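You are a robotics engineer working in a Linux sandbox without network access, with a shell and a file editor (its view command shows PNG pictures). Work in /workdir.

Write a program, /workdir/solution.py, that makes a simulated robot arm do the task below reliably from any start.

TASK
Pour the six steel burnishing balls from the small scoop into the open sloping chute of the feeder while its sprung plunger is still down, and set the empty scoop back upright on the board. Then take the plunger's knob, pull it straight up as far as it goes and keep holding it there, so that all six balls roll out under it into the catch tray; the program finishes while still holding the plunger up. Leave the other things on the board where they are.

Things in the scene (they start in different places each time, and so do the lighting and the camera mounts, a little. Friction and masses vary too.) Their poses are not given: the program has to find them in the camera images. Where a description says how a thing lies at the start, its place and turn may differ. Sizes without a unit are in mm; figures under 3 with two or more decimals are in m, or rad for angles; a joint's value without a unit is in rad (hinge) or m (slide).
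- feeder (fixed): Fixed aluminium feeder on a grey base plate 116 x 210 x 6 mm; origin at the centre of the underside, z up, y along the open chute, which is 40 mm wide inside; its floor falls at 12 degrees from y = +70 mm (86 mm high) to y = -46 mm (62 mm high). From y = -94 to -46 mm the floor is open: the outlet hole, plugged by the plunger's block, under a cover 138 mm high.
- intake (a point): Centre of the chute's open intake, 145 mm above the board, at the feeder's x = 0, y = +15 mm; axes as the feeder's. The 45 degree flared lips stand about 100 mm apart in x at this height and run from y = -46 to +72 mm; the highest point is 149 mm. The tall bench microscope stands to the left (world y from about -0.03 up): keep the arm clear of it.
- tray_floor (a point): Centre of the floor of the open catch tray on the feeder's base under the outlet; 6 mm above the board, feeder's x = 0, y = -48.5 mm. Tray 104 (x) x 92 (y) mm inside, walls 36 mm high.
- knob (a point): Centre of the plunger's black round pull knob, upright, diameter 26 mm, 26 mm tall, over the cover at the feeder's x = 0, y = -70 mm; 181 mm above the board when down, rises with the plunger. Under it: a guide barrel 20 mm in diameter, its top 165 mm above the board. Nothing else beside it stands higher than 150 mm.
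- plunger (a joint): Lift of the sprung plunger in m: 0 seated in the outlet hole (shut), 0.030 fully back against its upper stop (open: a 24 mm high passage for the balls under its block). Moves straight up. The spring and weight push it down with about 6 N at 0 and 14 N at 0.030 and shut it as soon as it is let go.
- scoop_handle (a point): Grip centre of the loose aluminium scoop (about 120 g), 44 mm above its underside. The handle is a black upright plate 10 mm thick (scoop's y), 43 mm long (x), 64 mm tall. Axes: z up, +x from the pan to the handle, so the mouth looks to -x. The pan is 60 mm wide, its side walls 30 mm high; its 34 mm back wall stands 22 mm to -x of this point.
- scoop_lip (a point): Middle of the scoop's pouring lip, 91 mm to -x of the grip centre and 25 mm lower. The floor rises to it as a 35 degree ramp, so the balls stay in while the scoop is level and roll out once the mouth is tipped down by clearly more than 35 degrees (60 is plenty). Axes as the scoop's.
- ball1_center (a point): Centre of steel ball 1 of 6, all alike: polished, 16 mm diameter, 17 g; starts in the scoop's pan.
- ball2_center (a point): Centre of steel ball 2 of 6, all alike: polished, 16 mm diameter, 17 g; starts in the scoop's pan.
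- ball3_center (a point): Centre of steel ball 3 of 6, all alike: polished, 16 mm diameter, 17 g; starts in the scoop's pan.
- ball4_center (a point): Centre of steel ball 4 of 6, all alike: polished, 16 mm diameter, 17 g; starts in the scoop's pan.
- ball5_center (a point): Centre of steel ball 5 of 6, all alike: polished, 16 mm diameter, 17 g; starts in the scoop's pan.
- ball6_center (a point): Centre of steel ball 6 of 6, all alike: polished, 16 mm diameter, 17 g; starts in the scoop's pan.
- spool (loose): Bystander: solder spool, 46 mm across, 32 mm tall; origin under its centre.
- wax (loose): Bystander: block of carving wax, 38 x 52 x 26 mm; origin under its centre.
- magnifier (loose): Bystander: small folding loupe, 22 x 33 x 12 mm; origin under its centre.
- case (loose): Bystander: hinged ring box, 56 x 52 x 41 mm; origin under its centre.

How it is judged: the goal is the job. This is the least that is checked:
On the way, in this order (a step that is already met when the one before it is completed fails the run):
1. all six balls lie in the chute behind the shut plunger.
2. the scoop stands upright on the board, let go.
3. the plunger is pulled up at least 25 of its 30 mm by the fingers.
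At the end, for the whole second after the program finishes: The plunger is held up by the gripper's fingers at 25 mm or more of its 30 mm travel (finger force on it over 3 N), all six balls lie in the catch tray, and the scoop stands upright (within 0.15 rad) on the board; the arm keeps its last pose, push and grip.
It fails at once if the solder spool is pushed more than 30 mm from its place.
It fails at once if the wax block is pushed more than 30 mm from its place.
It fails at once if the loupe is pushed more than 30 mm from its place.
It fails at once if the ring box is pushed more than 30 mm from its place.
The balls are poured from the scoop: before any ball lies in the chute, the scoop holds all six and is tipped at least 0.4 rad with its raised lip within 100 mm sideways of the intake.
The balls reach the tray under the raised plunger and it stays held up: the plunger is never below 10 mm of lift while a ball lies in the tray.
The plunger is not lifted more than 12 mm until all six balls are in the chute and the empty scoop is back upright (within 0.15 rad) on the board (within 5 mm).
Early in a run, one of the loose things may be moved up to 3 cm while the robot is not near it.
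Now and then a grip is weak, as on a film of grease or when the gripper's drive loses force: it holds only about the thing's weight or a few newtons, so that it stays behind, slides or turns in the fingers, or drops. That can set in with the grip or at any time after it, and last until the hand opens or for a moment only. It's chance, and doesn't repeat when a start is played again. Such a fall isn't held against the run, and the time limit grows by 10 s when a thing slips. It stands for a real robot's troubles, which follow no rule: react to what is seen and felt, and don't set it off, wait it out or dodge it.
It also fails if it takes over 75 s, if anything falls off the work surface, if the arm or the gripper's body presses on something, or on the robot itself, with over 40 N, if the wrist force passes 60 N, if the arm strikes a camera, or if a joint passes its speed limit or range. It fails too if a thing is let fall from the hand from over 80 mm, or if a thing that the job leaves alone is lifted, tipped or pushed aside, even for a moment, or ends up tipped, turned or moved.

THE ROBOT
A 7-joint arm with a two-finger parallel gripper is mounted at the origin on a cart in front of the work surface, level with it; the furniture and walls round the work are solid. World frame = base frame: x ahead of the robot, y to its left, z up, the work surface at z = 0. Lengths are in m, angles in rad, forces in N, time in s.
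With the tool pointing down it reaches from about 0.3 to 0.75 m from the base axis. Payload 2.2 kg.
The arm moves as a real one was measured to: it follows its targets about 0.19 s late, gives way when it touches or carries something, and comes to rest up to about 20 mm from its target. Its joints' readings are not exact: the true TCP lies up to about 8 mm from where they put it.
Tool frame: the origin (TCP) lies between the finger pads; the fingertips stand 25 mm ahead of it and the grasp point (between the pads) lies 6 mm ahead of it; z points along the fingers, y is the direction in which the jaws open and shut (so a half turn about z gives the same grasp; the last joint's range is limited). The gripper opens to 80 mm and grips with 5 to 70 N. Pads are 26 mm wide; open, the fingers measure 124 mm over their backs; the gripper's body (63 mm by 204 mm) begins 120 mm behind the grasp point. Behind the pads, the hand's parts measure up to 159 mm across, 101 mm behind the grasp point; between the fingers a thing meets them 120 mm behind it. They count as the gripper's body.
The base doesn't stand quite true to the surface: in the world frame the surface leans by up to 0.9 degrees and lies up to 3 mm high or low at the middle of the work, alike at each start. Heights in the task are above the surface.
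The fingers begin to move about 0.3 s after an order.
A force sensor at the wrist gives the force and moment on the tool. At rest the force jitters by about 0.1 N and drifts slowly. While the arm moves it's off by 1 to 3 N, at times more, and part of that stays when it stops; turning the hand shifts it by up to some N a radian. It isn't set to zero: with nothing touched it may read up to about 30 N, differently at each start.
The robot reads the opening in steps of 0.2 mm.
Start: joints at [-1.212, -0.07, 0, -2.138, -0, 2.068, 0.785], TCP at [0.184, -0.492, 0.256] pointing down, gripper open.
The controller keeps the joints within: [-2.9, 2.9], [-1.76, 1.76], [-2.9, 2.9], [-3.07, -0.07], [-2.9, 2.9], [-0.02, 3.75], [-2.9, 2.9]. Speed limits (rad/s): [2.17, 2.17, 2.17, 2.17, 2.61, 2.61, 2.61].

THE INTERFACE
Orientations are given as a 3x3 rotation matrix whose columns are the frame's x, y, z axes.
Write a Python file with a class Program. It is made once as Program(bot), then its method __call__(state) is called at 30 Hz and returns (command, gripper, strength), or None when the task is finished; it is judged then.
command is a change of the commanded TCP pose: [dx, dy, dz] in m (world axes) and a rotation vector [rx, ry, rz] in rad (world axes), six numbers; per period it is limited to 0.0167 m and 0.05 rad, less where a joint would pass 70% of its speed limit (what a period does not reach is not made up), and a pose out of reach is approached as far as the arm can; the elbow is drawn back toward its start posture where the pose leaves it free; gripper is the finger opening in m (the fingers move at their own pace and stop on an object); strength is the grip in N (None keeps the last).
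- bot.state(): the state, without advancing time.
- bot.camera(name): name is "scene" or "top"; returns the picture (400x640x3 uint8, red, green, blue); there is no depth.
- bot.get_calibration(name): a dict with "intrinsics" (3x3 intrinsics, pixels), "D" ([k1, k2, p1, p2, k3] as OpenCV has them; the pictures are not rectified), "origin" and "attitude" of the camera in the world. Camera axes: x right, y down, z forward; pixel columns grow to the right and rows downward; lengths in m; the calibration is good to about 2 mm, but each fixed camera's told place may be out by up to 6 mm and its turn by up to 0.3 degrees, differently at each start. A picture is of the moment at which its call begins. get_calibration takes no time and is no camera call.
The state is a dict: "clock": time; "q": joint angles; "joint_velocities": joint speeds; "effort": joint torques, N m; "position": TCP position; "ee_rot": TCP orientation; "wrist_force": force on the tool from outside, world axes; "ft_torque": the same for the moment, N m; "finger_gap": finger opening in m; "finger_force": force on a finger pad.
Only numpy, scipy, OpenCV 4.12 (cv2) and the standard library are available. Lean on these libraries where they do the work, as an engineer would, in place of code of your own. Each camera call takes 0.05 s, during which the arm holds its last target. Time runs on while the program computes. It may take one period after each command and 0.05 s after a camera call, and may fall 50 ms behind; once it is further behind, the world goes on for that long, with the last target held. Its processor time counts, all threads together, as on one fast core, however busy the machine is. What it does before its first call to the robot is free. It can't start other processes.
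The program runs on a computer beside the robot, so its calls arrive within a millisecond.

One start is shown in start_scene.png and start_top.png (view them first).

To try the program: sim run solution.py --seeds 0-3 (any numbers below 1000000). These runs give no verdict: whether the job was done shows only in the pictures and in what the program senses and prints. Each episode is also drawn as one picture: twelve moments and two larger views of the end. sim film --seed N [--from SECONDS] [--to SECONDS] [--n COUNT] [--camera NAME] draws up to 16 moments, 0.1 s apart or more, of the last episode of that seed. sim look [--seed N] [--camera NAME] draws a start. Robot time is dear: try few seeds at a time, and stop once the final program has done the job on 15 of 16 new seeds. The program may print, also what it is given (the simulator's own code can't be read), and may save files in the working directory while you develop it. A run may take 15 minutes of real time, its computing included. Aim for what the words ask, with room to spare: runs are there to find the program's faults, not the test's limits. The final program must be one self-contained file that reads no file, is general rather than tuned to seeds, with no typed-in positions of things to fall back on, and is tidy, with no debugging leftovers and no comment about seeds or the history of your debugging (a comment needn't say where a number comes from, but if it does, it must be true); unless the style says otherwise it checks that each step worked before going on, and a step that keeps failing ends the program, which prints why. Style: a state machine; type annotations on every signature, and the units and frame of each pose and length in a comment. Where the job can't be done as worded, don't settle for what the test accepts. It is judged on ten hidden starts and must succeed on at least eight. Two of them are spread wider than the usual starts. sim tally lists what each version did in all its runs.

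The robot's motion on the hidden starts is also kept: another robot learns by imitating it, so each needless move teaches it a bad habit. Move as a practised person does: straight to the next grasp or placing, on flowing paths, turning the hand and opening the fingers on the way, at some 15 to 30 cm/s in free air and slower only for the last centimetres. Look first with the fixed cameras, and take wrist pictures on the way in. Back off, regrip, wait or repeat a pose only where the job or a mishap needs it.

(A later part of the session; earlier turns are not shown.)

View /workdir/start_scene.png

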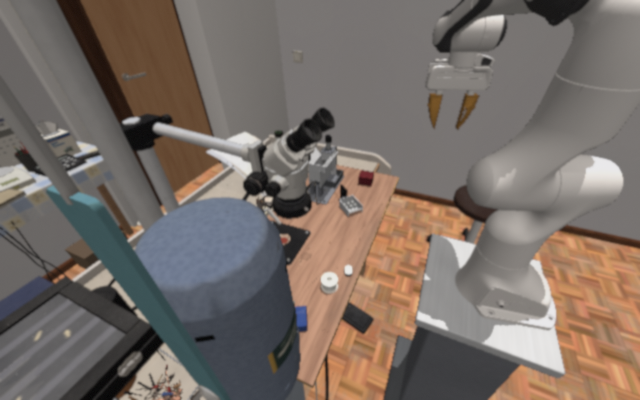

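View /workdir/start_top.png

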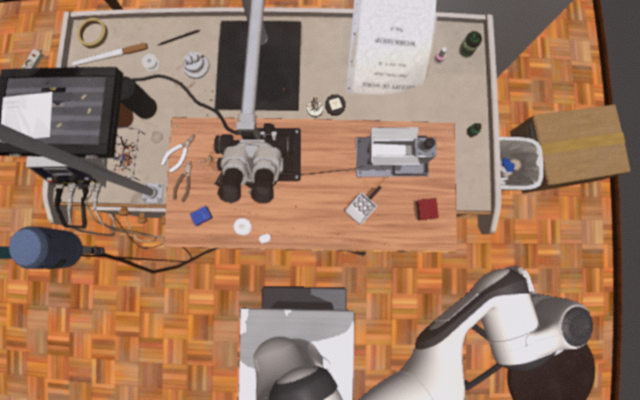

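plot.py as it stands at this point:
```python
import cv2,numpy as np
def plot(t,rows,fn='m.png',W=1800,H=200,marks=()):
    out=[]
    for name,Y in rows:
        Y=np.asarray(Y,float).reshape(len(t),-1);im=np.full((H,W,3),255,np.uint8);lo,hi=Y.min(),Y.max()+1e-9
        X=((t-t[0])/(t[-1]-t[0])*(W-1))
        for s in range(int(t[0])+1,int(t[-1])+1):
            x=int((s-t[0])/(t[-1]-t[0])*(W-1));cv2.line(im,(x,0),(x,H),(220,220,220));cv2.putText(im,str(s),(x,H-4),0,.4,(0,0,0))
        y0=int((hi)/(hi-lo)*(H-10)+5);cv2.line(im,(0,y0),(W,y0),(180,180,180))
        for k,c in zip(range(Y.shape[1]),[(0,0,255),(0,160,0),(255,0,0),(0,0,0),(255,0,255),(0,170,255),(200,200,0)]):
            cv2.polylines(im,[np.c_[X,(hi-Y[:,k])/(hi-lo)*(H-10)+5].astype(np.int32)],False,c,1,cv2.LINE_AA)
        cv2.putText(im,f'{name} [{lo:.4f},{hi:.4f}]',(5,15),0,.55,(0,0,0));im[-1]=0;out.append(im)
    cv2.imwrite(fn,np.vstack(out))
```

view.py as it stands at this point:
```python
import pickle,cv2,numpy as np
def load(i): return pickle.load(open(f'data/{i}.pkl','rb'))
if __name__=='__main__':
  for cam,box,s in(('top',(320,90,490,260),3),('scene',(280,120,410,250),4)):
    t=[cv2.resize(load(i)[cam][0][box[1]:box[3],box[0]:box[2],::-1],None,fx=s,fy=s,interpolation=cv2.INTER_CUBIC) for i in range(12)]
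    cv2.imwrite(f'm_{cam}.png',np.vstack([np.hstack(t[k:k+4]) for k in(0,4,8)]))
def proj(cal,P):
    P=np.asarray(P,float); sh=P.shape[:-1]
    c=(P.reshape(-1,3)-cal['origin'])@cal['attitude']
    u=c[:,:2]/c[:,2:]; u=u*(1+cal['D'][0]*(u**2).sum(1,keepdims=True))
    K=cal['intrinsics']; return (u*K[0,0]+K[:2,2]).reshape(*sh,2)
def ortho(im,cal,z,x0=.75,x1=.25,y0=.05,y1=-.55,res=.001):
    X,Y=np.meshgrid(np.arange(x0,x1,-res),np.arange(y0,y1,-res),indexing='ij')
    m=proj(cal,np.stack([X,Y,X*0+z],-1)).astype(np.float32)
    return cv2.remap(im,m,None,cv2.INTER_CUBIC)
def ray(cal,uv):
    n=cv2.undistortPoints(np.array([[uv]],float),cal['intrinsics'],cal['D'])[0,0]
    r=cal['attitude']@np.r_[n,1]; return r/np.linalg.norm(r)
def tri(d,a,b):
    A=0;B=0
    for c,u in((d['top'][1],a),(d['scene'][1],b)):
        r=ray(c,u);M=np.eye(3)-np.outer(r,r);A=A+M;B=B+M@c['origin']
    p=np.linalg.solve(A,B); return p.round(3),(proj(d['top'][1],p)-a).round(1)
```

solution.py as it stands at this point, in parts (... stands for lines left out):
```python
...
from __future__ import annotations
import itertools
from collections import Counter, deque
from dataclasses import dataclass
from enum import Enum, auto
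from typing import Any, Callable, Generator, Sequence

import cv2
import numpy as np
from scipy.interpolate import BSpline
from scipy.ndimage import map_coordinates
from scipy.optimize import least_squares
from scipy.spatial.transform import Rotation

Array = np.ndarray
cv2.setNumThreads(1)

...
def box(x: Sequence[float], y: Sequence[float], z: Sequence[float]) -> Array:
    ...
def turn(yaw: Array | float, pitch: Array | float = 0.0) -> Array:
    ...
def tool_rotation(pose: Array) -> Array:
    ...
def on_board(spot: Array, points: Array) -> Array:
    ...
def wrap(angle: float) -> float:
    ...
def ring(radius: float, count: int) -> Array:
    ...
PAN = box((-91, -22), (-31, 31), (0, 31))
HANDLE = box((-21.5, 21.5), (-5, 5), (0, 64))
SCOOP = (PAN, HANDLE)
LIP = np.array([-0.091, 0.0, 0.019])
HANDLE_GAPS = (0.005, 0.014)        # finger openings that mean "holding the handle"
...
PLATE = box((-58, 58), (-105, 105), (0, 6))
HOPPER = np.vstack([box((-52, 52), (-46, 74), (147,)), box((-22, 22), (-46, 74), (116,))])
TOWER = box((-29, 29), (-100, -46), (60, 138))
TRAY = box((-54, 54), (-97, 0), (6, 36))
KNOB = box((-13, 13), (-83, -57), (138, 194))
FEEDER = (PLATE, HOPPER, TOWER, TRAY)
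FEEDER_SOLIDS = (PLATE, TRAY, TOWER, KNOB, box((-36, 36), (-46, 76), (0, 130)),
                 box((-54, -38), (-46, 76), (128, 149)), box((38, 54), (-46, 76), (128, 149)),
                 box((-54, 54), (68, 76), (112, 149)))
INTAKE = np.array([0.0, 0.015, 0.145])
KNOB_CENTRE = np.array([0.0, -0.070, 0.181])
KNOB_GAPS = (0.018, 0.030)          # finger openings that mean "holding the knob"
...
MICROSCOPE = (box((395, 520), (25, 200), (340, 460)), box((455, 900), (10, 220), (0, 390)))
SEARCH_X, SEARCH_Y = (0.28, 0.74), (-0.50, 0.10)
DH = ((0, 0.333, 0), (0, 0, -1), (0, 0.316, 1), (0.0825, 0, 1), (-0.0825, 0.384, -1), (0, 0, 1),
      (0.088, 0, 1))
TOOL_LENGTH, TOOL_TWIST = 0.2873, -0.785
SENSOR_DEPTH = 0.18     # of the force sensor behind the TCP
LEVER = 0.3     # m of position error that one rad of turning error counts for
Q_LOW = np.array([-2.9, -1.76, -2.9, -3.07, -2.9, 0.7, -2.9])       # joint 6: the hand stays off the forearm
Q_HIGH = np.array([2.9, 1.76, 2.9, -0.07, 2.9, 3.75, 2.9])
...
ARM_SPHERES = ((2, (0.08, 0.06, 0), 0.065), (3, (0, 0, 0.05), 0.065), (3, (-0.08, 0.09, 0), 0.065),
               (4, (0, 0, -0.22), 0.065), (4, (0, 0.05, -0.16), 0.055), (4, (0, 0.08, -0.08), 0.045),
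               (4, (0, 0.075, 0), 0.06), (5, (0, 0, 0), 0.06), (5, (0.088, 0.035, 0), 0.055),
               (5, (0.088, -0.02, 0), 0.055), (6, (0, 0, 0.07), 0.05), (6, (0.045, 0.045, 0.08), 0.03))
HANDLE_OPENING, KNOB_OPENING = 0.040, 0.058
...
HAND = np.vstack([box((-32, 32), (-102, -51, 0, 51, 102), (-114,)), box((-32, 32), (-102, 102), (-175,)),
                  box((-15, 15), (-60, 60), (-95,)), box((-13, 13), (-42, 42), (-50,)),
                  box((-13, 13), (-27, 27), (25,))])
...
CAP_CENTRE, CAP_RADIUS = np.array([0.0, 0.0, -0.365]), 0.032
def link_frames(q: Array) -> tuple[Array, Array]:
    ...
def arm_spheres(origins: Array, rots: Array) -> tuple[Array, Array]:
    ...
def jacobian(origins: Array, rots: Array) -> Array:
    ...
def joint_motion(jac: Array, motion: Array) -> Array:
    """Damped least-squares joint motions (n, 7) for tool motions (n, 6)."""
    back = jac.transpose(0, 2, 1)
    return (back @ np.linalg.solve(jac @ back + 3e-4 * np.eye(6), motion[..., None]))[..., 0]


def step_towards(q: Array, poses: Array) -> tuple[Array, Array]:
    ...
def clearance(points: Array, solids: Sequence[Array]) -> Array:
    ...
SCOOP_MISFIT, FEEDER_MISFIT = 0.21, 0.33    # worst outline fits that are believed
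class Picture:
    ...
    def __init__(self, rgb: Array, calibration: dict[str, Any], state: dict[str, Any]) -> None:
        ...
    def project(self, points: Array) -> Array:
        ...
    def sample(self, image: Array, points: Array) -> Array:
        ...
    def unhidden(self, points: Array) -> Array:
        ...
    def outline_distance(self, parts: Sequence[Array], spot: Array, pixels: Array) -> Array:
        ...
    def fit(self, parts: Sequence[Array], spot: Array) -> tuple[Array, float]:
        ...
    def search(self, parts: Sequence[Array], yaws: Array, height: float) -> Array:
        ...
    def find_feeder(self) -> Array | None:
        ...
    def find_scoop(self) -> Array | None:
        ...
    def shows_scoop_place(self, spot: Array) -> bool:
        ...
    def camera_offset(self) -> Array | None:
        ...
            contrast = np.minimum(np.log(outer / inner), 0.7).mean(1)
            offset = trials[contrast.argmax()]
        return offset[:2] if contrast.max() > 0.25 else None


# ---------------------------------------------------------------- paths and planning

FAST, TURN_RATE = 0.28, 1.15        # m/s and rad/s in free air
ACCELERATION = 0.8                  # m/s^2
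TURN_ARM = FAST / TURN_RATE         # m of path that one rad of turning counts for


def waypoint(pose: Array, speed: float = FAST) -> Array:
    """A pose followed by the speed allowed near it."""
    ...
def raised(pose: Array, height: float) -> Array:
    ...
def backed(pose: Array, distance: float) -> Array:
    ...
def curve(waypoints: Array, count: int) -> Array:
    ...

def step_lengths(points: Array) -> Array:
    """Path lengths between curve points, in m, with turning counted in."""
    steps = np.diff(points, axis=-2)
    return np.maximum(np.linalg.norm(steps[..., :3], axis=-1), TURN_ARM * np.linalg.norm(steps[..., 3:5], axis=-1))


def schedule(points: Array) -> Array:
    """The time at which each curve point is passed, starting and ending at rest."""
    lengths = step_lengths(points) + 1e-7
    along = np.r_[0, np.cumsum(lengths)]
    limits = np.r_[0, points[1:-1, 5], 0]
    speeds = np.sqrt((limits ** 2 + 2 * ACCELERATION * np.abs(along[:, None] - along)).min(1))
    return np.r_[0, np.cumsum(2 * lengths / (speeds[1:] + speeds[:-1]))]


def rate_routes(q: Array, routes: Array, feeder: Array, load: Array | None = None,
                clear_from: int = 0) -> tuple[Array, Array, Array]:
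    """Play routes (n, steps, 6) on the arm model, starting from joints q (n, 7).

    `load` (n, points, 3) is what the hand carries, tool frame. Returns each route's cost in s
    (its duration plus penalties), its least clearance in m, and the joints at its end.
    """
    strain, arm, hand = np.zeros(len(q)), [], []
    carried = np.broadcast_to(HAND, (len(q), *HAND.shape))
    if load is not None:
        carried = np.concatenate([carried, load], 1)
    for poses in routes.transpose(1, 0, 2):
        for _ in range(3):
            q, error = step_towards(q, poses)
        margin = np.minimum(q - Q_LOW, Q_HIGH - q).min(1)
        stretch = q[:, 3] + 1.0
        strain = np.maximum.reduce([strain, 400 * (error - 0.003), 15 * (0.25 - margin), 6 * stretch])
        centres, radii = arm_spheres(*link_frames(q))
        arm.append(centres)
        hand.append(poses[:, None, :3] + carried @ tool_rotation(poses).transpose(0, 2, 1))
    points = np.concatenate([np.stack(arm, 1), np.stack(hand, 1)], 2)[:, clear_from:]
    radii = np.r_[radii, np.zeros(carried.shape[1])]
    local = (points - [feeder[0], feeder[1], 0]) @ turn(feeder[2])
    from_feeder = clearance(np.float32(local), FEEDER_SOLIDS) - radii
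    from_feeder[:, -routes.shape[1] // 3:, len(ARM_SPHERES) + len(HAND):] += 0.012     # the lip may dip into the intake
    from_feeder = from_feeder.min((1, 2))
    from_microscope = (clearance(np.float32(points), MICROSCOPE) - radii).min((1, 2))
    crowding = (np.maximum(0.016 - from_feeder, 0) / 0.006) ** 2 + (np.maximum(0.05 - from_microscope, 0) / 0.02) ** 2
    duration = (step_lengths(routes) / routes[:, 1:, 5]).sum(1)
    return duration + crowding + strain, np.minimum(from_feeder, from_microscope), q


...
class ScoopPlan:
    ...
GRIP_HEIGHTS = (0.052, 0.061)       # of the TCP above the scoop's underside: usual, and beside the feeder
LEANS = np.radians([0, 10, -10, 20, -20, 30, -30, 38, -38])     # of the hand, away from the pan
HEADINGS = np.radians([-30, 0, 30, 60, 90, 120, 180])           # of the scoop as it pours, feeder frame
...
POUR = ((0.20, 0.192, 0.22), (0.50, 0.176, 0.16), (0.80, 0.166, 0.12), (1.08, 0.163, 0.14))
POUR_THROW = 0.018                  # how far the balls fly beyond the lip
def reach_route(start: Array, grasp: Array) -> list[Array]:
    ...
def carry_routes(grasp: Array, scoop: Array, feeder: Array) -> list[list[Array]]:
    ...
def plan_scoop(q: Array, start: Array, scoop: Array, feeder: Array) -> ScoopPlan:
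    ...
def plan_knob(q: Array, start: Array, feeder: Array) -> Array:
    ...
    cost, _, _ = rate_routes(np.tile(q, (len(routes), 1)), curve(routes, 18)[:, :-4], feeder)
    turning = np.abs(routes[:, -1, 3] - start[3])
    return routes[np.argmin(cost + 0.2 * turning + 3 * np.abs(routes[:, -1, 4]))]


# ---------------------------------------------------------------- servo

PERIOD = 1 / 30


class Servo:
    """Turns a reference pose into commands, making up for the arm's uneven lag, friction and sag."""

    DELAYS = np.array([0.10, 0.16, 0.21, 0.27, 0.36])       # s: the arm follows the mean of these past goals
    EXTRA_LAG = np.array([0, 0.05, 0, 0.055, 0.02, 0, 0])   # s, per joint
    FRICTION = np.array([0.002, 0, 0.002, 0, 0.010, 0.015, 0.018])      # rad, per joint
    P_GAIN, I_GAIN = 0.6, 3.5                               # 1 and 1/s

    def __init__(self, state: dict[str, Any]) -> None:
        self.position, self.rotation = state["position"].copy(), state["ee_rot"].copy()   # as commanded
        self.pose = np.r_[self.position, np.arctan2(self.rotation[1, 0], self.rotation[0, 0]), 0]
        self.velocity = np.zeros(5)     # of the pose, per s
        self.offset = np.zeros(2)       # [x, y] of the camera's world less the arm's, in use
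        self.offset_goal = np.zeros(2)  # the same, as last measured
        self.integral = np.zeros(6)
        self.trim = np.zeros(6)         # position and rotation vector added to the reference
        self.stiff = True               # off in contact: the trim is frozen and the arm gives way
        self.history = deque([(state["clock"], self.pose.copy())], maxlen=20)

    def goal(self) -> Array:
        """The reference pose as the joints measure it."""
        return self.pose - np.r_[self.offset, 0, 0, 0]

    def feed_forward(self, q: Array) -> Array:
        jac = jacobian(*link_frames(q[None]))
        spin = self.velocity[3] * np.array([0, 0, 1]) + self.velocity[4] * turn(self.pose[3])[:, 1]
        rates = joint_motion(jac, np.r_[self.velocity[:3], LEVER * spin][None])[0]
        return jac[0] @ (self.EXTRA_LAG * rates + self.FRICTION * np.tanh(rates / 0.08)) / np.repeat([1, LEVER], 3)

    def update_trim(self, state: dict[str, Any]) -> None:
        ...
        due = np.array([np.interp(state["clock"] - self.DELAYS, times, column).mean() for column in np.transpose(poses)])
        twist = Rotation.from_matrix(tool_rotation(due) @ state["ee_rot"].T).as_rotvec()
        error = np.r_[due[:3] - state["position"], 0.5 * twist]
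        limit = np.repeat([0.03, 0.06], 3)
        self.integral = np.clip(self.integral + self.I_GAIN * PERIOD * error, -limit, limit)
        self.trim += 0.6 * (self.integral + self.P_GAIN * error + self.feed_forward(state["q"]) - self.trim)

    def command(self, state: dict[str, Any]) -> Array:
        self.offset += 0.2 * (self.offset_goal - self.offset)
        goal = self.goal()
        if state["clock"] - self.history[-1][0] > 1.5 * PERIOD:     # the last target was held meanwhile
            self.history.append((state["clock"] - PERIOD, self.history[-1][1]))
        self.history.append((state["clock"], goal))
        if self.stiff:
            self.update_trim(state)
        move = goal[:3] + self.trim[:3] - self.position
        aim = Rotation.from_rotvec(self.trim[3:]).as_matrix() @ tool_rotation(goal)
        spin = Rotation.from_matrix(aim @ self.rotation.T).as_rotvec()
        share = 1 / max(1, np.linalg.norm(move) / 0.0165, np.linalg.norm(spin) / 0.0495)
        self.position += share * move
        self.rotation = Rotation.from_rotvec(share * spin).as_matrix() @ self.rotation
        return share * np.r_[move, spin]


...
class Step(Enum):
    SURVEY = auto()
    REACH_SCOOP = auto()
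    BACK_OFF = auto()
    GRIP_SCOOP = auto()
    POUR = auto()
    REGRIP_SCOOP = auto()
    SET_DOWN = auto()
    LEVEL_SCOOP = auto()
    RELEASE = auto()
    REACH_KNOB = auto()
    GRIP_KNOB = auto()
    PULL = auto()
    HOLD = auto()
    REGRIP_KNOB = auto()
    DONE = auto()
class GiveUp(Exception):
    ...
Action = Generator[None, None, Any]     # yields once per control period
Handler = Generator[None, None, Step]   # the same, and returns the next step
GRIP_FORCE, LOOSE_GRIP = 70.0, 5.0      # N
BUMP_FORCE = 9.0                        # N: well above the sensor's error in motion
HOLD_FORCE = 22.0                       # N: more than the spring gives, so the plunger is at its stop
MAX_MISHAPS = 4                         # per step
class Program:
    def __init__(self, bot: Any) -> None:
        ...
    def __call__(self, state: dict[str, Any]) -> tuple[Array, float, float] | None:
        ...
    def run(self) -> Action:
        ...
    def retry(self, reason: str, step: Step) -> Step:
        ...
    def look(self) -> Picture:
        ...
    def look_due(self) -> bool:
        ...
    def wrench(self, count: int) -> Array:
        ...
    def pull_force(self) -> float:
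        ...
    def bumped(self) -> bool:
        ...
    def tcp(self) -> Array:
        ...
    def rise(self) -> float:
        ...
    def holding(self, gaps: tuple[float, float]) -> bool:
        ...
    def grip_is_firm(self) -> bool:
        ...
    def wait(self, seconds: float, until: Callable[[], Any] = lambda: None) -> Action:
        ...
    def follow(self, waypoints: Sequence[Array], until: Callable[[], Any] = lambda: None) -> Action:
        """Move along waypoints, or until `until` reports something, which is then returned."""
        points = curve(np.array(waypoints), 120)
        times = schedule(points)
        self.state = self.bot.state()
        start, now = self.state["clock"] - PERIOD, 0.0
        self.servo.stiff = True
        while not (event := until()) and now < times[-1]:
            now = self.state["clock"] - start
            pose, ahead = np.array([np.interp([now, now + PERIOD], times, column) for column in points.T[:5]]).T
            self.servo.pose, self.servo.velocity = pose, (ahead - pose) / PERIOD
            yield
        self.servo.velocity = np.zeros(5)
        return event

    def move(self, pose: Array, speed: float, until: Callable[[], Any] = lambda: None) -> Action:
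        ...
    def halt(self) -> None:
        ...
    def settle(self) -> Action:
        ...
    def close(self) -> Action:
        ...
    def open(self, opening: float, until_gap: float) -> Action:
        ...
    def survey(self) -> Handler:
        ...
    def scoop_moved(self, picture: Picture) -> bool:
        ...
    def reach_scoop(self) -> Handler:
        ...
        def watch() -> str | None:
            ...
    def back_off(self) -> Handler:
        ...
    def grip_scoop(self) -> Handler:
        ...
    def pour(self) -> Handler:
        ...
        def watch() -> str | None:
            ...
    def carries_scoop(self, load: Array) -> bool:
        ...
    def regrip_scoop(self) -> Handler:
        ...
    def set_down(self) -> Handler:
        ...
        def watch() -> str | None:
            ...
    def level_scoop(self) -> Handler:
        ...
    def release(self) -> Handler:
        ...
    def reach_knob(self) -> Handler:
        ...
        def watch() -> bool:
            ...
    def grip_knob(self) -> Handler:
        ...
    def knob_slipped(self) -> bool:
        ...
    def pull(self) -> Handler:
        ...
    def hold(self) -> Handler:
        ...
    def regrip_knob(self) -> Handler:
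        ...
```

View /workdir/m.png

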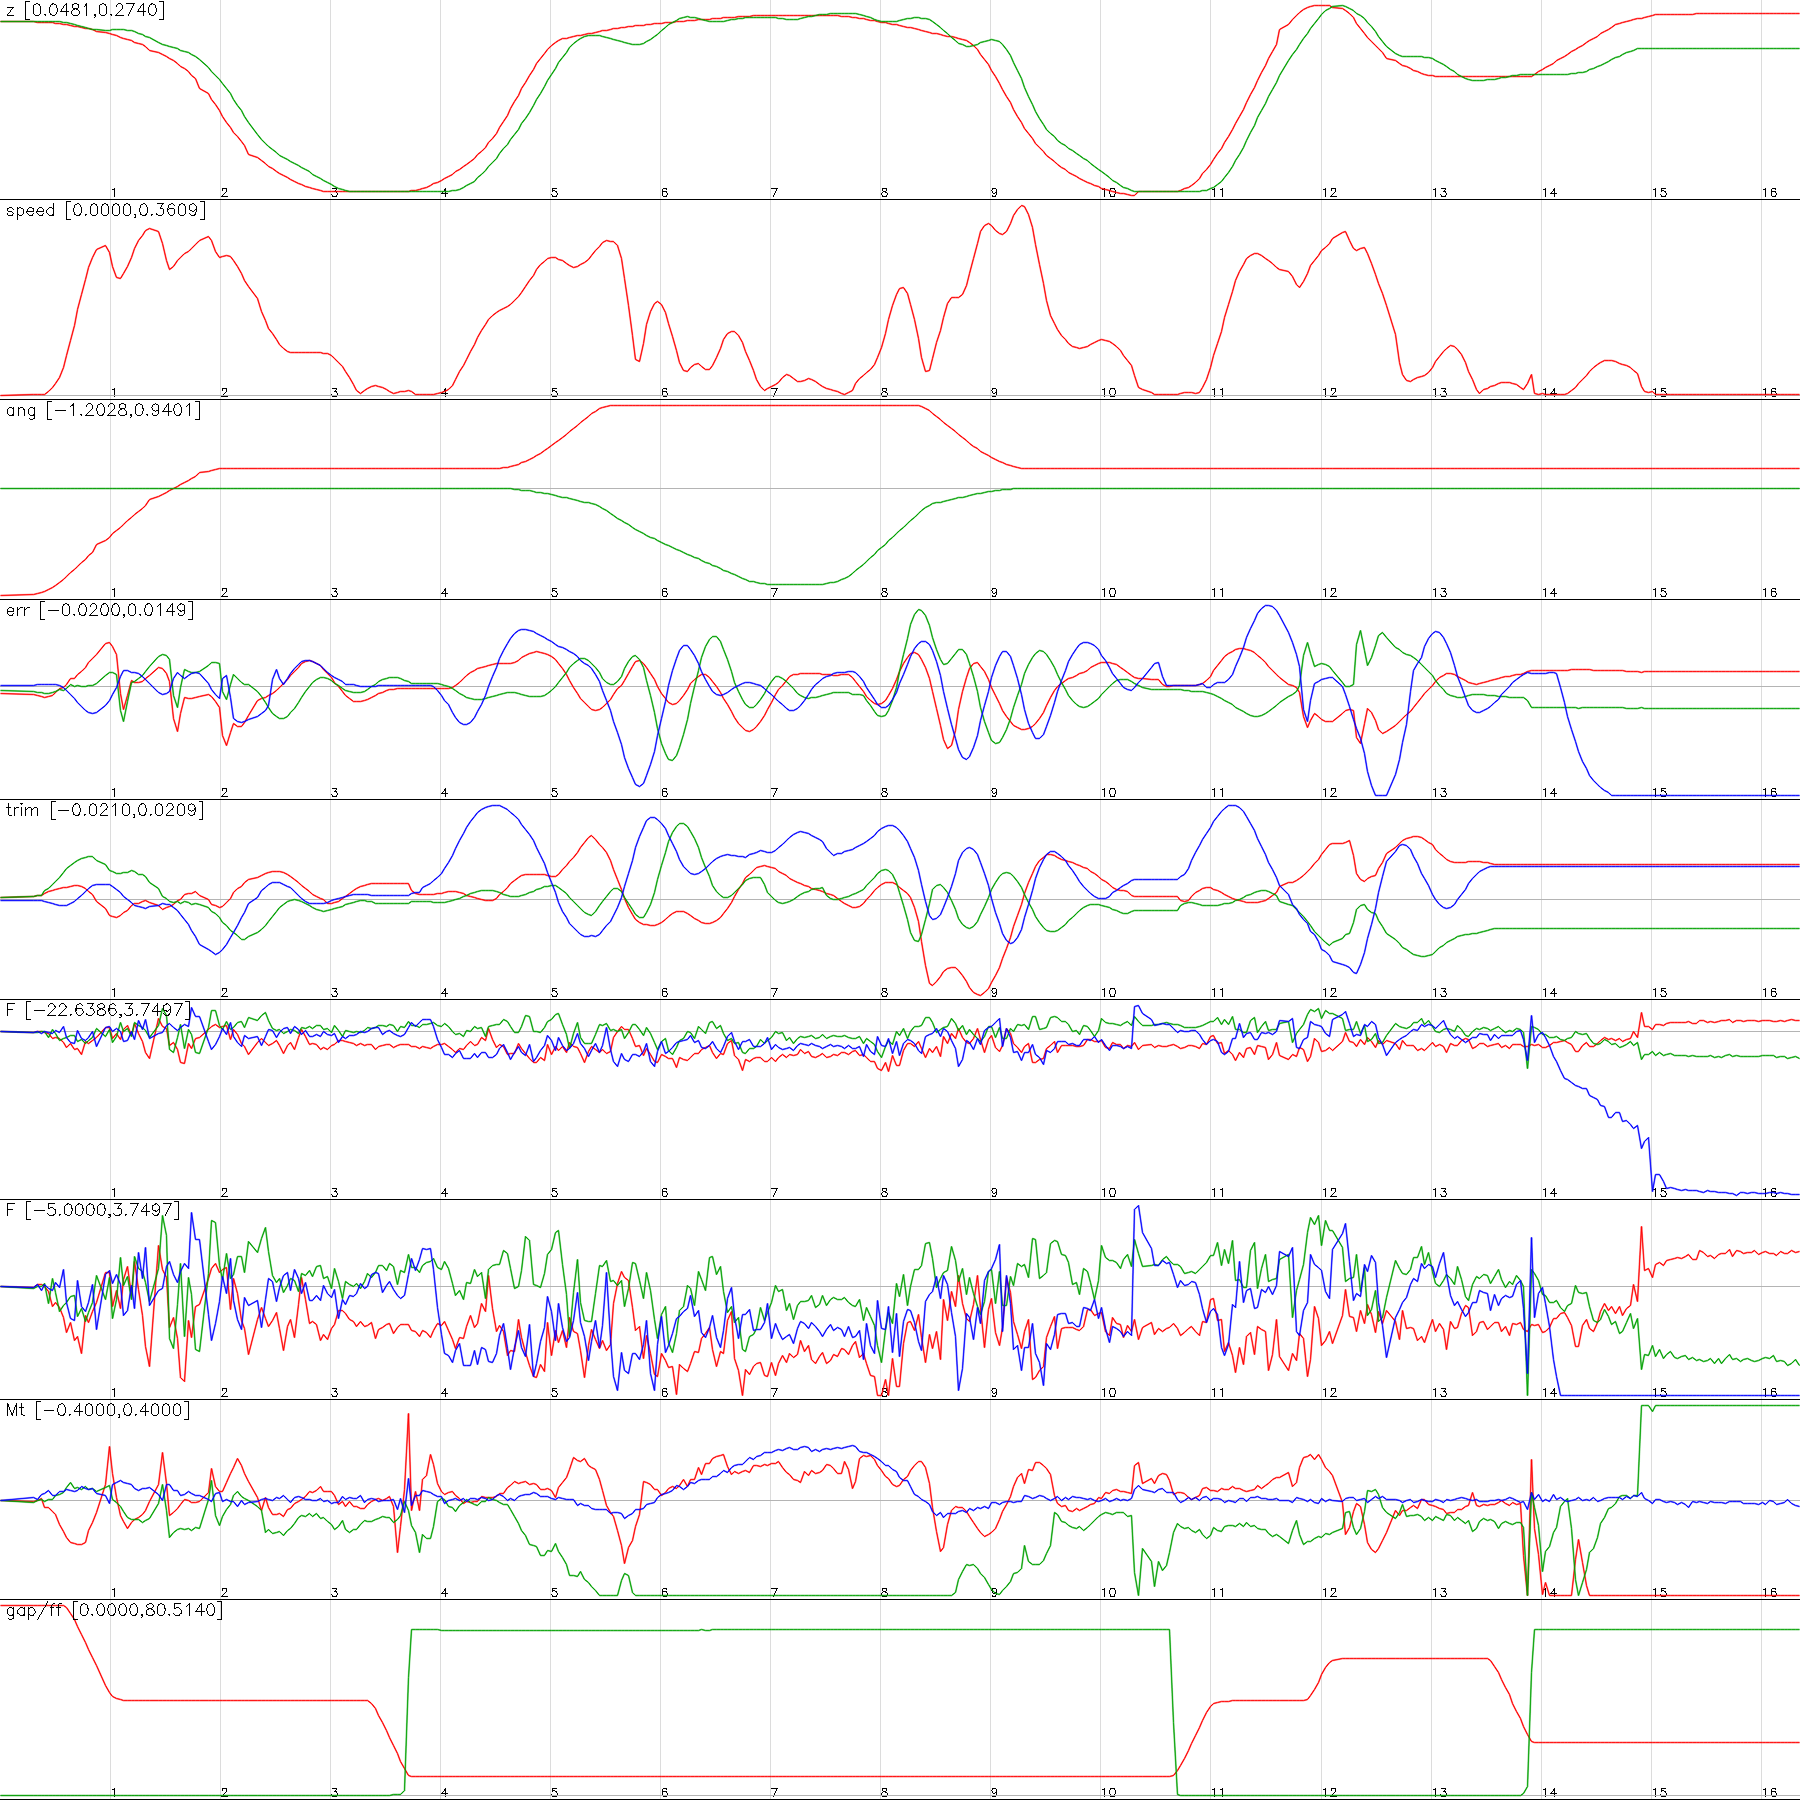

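```bash
cd /workdir; cp runs/7.pkl runs/7b.pkl; cat > ident3.py <<'E'
import pickle,sys
from solution import *
from scipy.ndimage import gaussian_filter1d as G
from plot import plot
np.set_printoptions(suppress=True,linewidth=150)
D=[]
for f in sys.argv[1:]:
  l=pickle.load(open(f'runs/{f}.pkl','rb'))['log']
  l=[a for a in l if a[3] not in('PULL','HOLD','DONE')][1:]
  g=lambda k:np.array([a[0][k] for a in l]);t=g('clock');c=np.array([a[1] for a in l]);tr=np.array([a[2] for a in l])
  tc=np.r_[t[1:]-1/30,t[-1]]
  T=np.arange(t[0],t[-1],1/60)
  I=lambda tt,x,X:np.array([np.interp(tt,x,y) for y in X.T]).T
  from scipy.interpolate import CubicHermiteSpline as H
  q=H(t,g('q'),g('joint_velocities'))(T);v=G(I(T,t,g('joint_velocities')),1.5,axis=0);acc=np.gradient(v,T,axis=0)
  idx=np.clip(np.searchsorted(tc,T)-1,0,None)
  cmd=G(np.c_[c,tr][idx],1.5,axis=0)
  o,r=link_frames(q);qa=I(T+.1,T,q);oa,ra=link_frames(qa)
  D.append((T,cmd,o[:,7],r[:,7],jacobian(oa,ra),v,acc,(I(T,t,g('finger_force')[:,None])>20)[:,0]))
def run(x,show=False):
  tau=x[0];Kq=np.diag(np.array([40,30,50,25,35,25,10.]));A=[];B=[]
  for T,cmd,p,R,J,v,acc,hold in D:
    cd=I(T-tau,T,cmd)
    e=np.c_[cd[:,:3]+cd[:,5:8]-p,.3*Rotation.from_matrix(Rotation.from_rotvec(cd[:,8:]).as_matrix()@tool_rotation(cd)@R.transpose(0,2,1)).as_rotvec()]
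    Jf=J.copy();Jf[:,:3]+=np.cross(J[:,3:]/.3,-x[3]*R[:,:,2:3],axis=1);Jf[:,3:]/=.3;JT=Jf.transpose(0,2,1)
    C=J@np.linalg.inv(Kq+JT@np.diag([x[1]]*3+[x[2]]*3)@Jf);V=Jf@v[...,None];Ac=Jf@acc[...,None]
    X=np.concatenate([C*v[:,None],C*np.tanh(v/.02)[:,None],C*acc[:,None],C@JT[...,:3]@V[:,:3],C@JT[...,3:]@V[:,3:],C@JT[...,:3]@Ac[:,:3],C@(J[:,2]*hold[:,None])[...,None]],2)
    A.append(X.reshape(-1,25));B.append(e.ravel())
  A=np.vstack(A);B=np.concatenate(B);w=np.linalg.solve(A.T@A+1e-7*np.eye(25),A.T@B);r=B-A@w
  if show:
    print(x,r.reshape(-1,6).std(0).round(4));print(w[:21].reshape(3,7).round(2),w[21:].round(3));r=r.reshape(-1,6);plot(np.arange(len(r))/60,[('r',r[:,:3]),('rr',r[:,3:])])
  return r.ravel()
r=least_squares(run,[.06,400,15,.18],x_scale=[.02,100,5,.05],diff_step=1e-2,max_nfev=15);run(r.x,True)
E
python3 ident3.py 7b
```

View /workdir/m.png

```text
[  0.09247069 465.35795653  23.04977879   0.18065795] [0.003  0.0026 0.0021 0.0019 0.0018 0.0021]
[[ 2.51  6.73  5.86  5.73  3.15  1.62  0.99]
 [ 1.4   1.27  1.2   0.97  0.67  1.03  0.54]
 [ 0.57  0.83 -1.17 -0.22  0.14  0.08  0.06]] [38.981  2.531  5.245  3.056]
```

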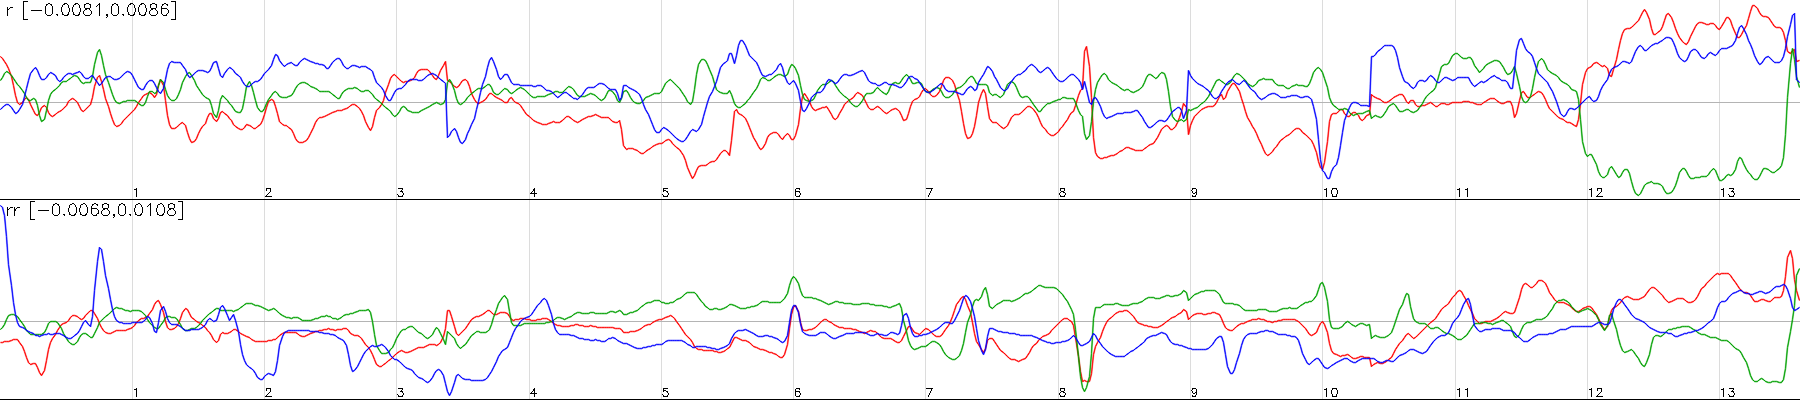

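```bash
cd /workdir; python3 - <<'E'
s=open('solution.py').read()
a=s.index('    DELAYS =');b=s.index('    def __init__(self, state: dict[str, Any]) -> None:\n        self.position')
s=s[:a]+'''    # A rough model of the arm's compliant controller, fitted to its recorded motion.
    JOINT_STIFFNESS = np.diag([40.0, 30, 50, 25, 35, 25, 10])           # N m/rad
    TOOL_STIFFNESS = np.diag([450.0] * 3 + [200.0] * 3)                 # N/m, turning counted by LEVER
    DRAG = np.array([0.0, 3.3, 0.7, 2.7, 0, 0, 0])                      # N m s/rad beyond the common lag
    FRICTION = np.array([1.1, 1.1, 1.0, 0.9, 0.6, 0.8, 0.4])            # N m
    INERTIA = 0.007                                                     # s^2: mass over stiffness
    LAG, GAIN = 0.19, 1.8                                               # s, 1/s
    JOINT_RATE = 1.4                                                    # rad/s, below the controller's cut

'''+s[b:]
s=s.replace("        self.velocity = np.zeros(5)     # of the pose, per s\n","        self.velocity = np.zeros(5)     # of the pose, per s\n        self.acceleration = np.zeros(3)  # of the position, m/s^2\n")
a=s.index('    def feed_forward');b=s.index('    def command')
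s=s[:a]+'''    def feed_forward(self, jac: Array) -> Array:
        spin = self.velocity[3] * np.array([0, 0, 1]) + self.velocity[4] * turn(self.pose[3])[:, 1]
        rates = joint_motion(jac, np.r_[self.velocity[:3], LEVER * spin])
        torque = self.DRAG * rates + self.FRICTION * np.tanh(rates / 0.06)
        lead = jac @ np.linalg.solve(self.JOINT_STIFFNESS + jac.T @ self.TOOL_STIFFNESS @ jac, torque)
        return np.r_[lead[:3] + self.INERTIA * self.acceleration, lead[3:] / LEVER]

    def update_trim(self, state: dict[str, Any], jac: Array) -> None:
        times, poses = zip(*self.history)
        due = np.array([np.interp(state["clock"] - self.LAG, times, column) for column in np.transpose(poses)])
        twist = Rotation.from_matrix(tool_rotation(due) @ state["ee_rot"].T).as_rotvec()
        error = np.r_[due[:3] - state["position"], 0.6 * twist]
        limit = np.repeat([0.03, 0.06], 3)
        self.integral = np.clip(self.integral + self.GAIN * PERIOD * error, -limit, limit)
        self.trim += 0.6 * (self.integral + self.feed_forward(jac) - self.trim)

'''+s[b:]
s=s.replace('''        if self.stiff:
            self.update_trim(state)
''','''        jac = jacobian(*link_frames(state["q"][None]))[0]
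        if self.stiff:
            self.update_trim(state, jac)
''')
s=s.replace('''        share = 1 / max(1, np.linalg.norm(move) / 0.0165, np.linalg.norm(spin) / 0.0495)
''','''        rate = np.abs(joint_motion(jac, np.r_[move, LEVER * spin])).max() / PERIOD
        share = 1 / max(1, np.linalg.norm(move) / 0.0165, np.linalg.norm(spin) / 0.0495, rate / self.JOINT_RATE)
''')
s=s.replace('''    back = jac.transpose(0, 2, 1)''','''    back = np.swapaxes(jac, -1, -2)''').replace("joint motions (n, 7) for tool motions (n, 6)","joint motions (..., 7) for tool motions (..., 6)")
a=s.index('def schedule');b=s.index('def rate_routes')
s=s[:a]+'''def trajectory(waypoints: Array, q: Array) -> Array:
    """One pose per period along the curve, from rest to rest, for an arm that starts at joints q."""
    points = curve(waypoints, 48)
    lengths = step_lengths(points) + 1e-7
    joint_steps = []
    for pose in points[1:]:
        q, before = step_towards(q[None], pose[None])[0][0], q
        joint_steps.append(np.abs(q - before).max())
    limits = np.minimum(points[1:, 5], JOINT_SPEED * lengths / (np.array(joint_steps) + 1e-9))
    limits = np.r_[0, limits[1], limits[1:-1], 0]
    along = np.r_[0, np.cumsum(lengths)]
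    speeds = np.sqrt((limits ** 2 + 2 * ACCELERATION * np.abs(along[:, None] - along)).min(1))
    times = np.r_[0, np.cumsum(2 * lengths / (speeds[1:] + speeds[:-1]))]
    clock = np.arange(-4 * PERIOD, times[-1] + 5 * PERIOD, PERIOD)
    poses = np.transpose([np.interp(clock, times, column) for column in points.T[:5]])
    return gaussian_filter1d(poses, 2.5, axis=0, mode="nearest", radius=4)


'''+s[b:]
s=s.replace("import map_coordinates","import gaussian_filter1d, map_coordinates")
s=s.replace("PERIOD = 1 / 30\n\n\n","").replace("FAST, TURN_RATE = 0.28, 1.15 ","PERIOD = 1 / 30\nJOINT_SPEED = 1.15                  # rad/s\nFAST, TURN_RATE = 0.28, 1.15 ")
a=s.index('        points = curve(np.array(waypoints), 120)');b=s.index('    def move(')
s=s[:a]+'''        poses = trajectory(np.array(waypoints), self.state["q"])
        velocities = np.gradient(poses, PERIOD, axis=0)
        accelerations = np.gradient(velocities[:, :3], PERIOD, axis=0)
        self.servo.stiff = True
        event = None
        for sample in zip(poses, velocities, accelerations):
            if event := until():
                break
            self.servo.pose, self.servo.velocity, self.servo.acceleration = sample
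            yield
        self.servo.velocity, self.servo.acceleration = np.zeros(5), np.zeros(3)
        return event

'''+s[b:]
open('solution.py','w').write(s)
E
cat > sur.py <<'E'
from solution import *
import solution as S
from view import load
from plot import plot
import sys
Kq=np.diag([40,30,50,25,35,25,10.]);Dq=np.diag([3.5,6.5,5.5,5.5,3.1,1.8,1]);fr=np.array([1.4,1.27,1.2,.97,.67,1.0,.54]);Mq=np.diag([.4,.6,.3,.15,.12,.08,.06])
def sim(seed,plans={}):
    d=load(seed);st=d['st']
    if seed not in plans:
        p=Picture(*d['top'],st);f=p.find_feeder();s=p.find_scoop();P=plan_scoop(st['q'],Servo(st).pose,s,f)
        q=rate_routes(st['q'][None],curve(P.reach[None],14),f)[2][0]
        r=P.carry[::-1].copy();r[:-2,5]=FAST
        plans[seed]=[P.reach,P.carry,r,plan_knob(q,P.reach[-1,:5],f)]
    q=st['q'].copy();v=np.zeros(7);qc=q.copy();buf=deque([q.copy()]*12,maxlen=12);t=0;log=[]
    def state():
        o,r=link_frames(q[None]);return dict(clock=t,q=q,position=o[0,7],ee_rot=r[0,7])
    sv=Servo(state())
    for k,w in enumerate(plans[seed]):
        ps=trajectory(w,q);ps=np.r_[ps,[ps[-1]]*18];V=np.gradient(ps,PERIOD,axis=0);A=np.gradient(V[:,:3],PERIOD,axis=0)
        for i,x in enumerate(zip(ps,V,A)):
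            sv.pose,sv.velocity,sv.acceleration=x;s=state();sv.command(s);log.append(np.r_[t,sv.pose[:3],s['position'],i==len(ps)-8,k])
            for _ in range(2):
                o,r=link_frames(qc[None]);e=np.r_[sv.position-o[0,7],.3*Rotation.from_matrix(sv.rotation@r[0,7].T).as_rotvec()];qc=qc+joint_motion(jacobian(o,r)[0],e)
            o,r=link_frames(q[None]);J=jacobian(o,r)[0];J[3:]/=.3;J[:3]+=np.cross(J[3:],-.18*r[0,7][:,2:3],axis=0)
            K=Kq+J.T@np.diag([465]*3+[20]*3)@J;D=Dq+J.T@np.diag([39]*3+[2.4]*3)@J;M=Mq+5.2*J[:3].T@J[:3];h=1/120
            for _ in range(4):
                buf.append(qc);F=np.diag(fr/np.maximum(abs(v),.004))
                tau=K@(buf[1]-q)-(J[2]*1.7 if k in(1,2) else 0)
                for _ in range(3):
                    vn=np.linalg.solve(M+h*(D+F),M@v+h*tau);F=np.diag(fr/np.maximum(abs(vn),.004))
                v=vn;q=q+h*v;t+=h
    return np.array(log)
def errs(L):
    from scipy.spatial import cKDTree
    e=[]
    for k in range(4):
        l=L[L[:,8]==k];T=np.arange(l[0,0],l[-1,0],.003);e.append(cKDTree(np.c_[[np.interp(T,l[:,0],c) for c in l.T[1:4]]].T).query(l[:,4:7])[0])
    return np.concatenate(e)
if __name__=='__main__':
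  base={k:getattr(Servo,k) for k in('INERTIA','LAG','GAIN','DRAG','FRICTION')}
  for ch in [{},{'INERTIA':0},{'INERTIA':.012},{'LAG':.17},{'LAG':.21},{'GAIN':1.},{'GAIN':2.6},{'DRAG':base['DRAG']*.5},{'DRAG':base['DRAG']*0},{'FRICTION':base['FRICTION']*0},{'FRICTION':base['FRICTION']*1.3}]:
    for k,v in {**base,**ch}.items():setattr(Servo,k,v)
    Ls=[sim(s) for s in(7,4,2)];e=np.concatenate([errs(L) for L in Ls]);fin=np.concatenate([np.linalg.norm(L[:,1:4]-L[:,4:7],axis=1)[L[:,7]>0] for L in Ls])
    print(ch,np.round(np.array([np.sqrt((e**2).mean()),e.max(),fin.mean(),fin.max()])*1e3,1),[round(L[-1,0],1) for L in Ls])
    if not ch:
        L=Ls[0];t=L[:,0];plot(t,[('z',L[:,[3,6]]),('e',np.c_[[np.interp(t-.19,t,c) for c in L.T[1:4]]].T-L[:,4:7]),('x',errs(L)),('v',np.linalg.norm(np.gradient(L[:,4:7],t,axis=0),axis=1))])
E
OMP_NUM_THREADS=1 python3 sur.py
```

View /workdir/m.png

```text
{} [ 4.4 13.7  3.2  7.1] [np.float64(14.9), np.float64(16.6), np.float64(15.1)]
{'INERTIA': 0} [ 4.8 13.9  3.8  7. ] [np.float64(14.9), np.float64(16.6), np.float64(15.1)]
{'INERTIA': 0.012} [ 4.8 14.2  3.   7.3] [np.float64(14.9), np.float64(16.6), np.float64(15.1)]
{'LAG': 0.17} [ 4.8 13.4  2.4  7. ] [np.float64(14.9), np.float64(16.6), np.float64(15.1)]
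{'LAG': 0.21} [ 4.7 14.   4.3  7.4] [np.float64(14.9), np.float64(16.6), np.float64(15.1)]
{'GAIN': 1.0} [ 4.7 15.6  3.6  5.1] [np.float64(14.9), np.float64(16.6), np.float64(15.1)]
{'GAIN': 2.6} [ 4.2 12.3  3.   8.8] [np.float64(14.9), np.float64(16.6), np.float64(15.1)]
{'DRAG': array([0.  , 1.65, 0.35, 1.35, 0.  , 0.  , 0.  ])} [ 5.1 16.4  3.2  5.2] [np.float64(14.9), np.float64(16.6), np.float64(15.1)]
{'DRAG': array([0., 0., 0., 0., 0., 0., 0.])} [ 6.2 23.7  3.4  5.4] [np.float64(14.9), np.float64(16.6), np.float64(15.1)]
{'FRICTION': array([0., 0., 0., 0., 0., 0., 0.])} [ 5.7 16.   3.1  5.9] [np.float64(14.9), np.float64(16.6), np.float64(15.1)]
{'FRICTION': array([1.43, 1.43, 1.3 , 1.17, 0.78, 1.04, 0.52])} [ 4.2 12.7  3.6  7.3] [np.float64(14.9), np.float64(16.6), np.float64(15.1)]
```

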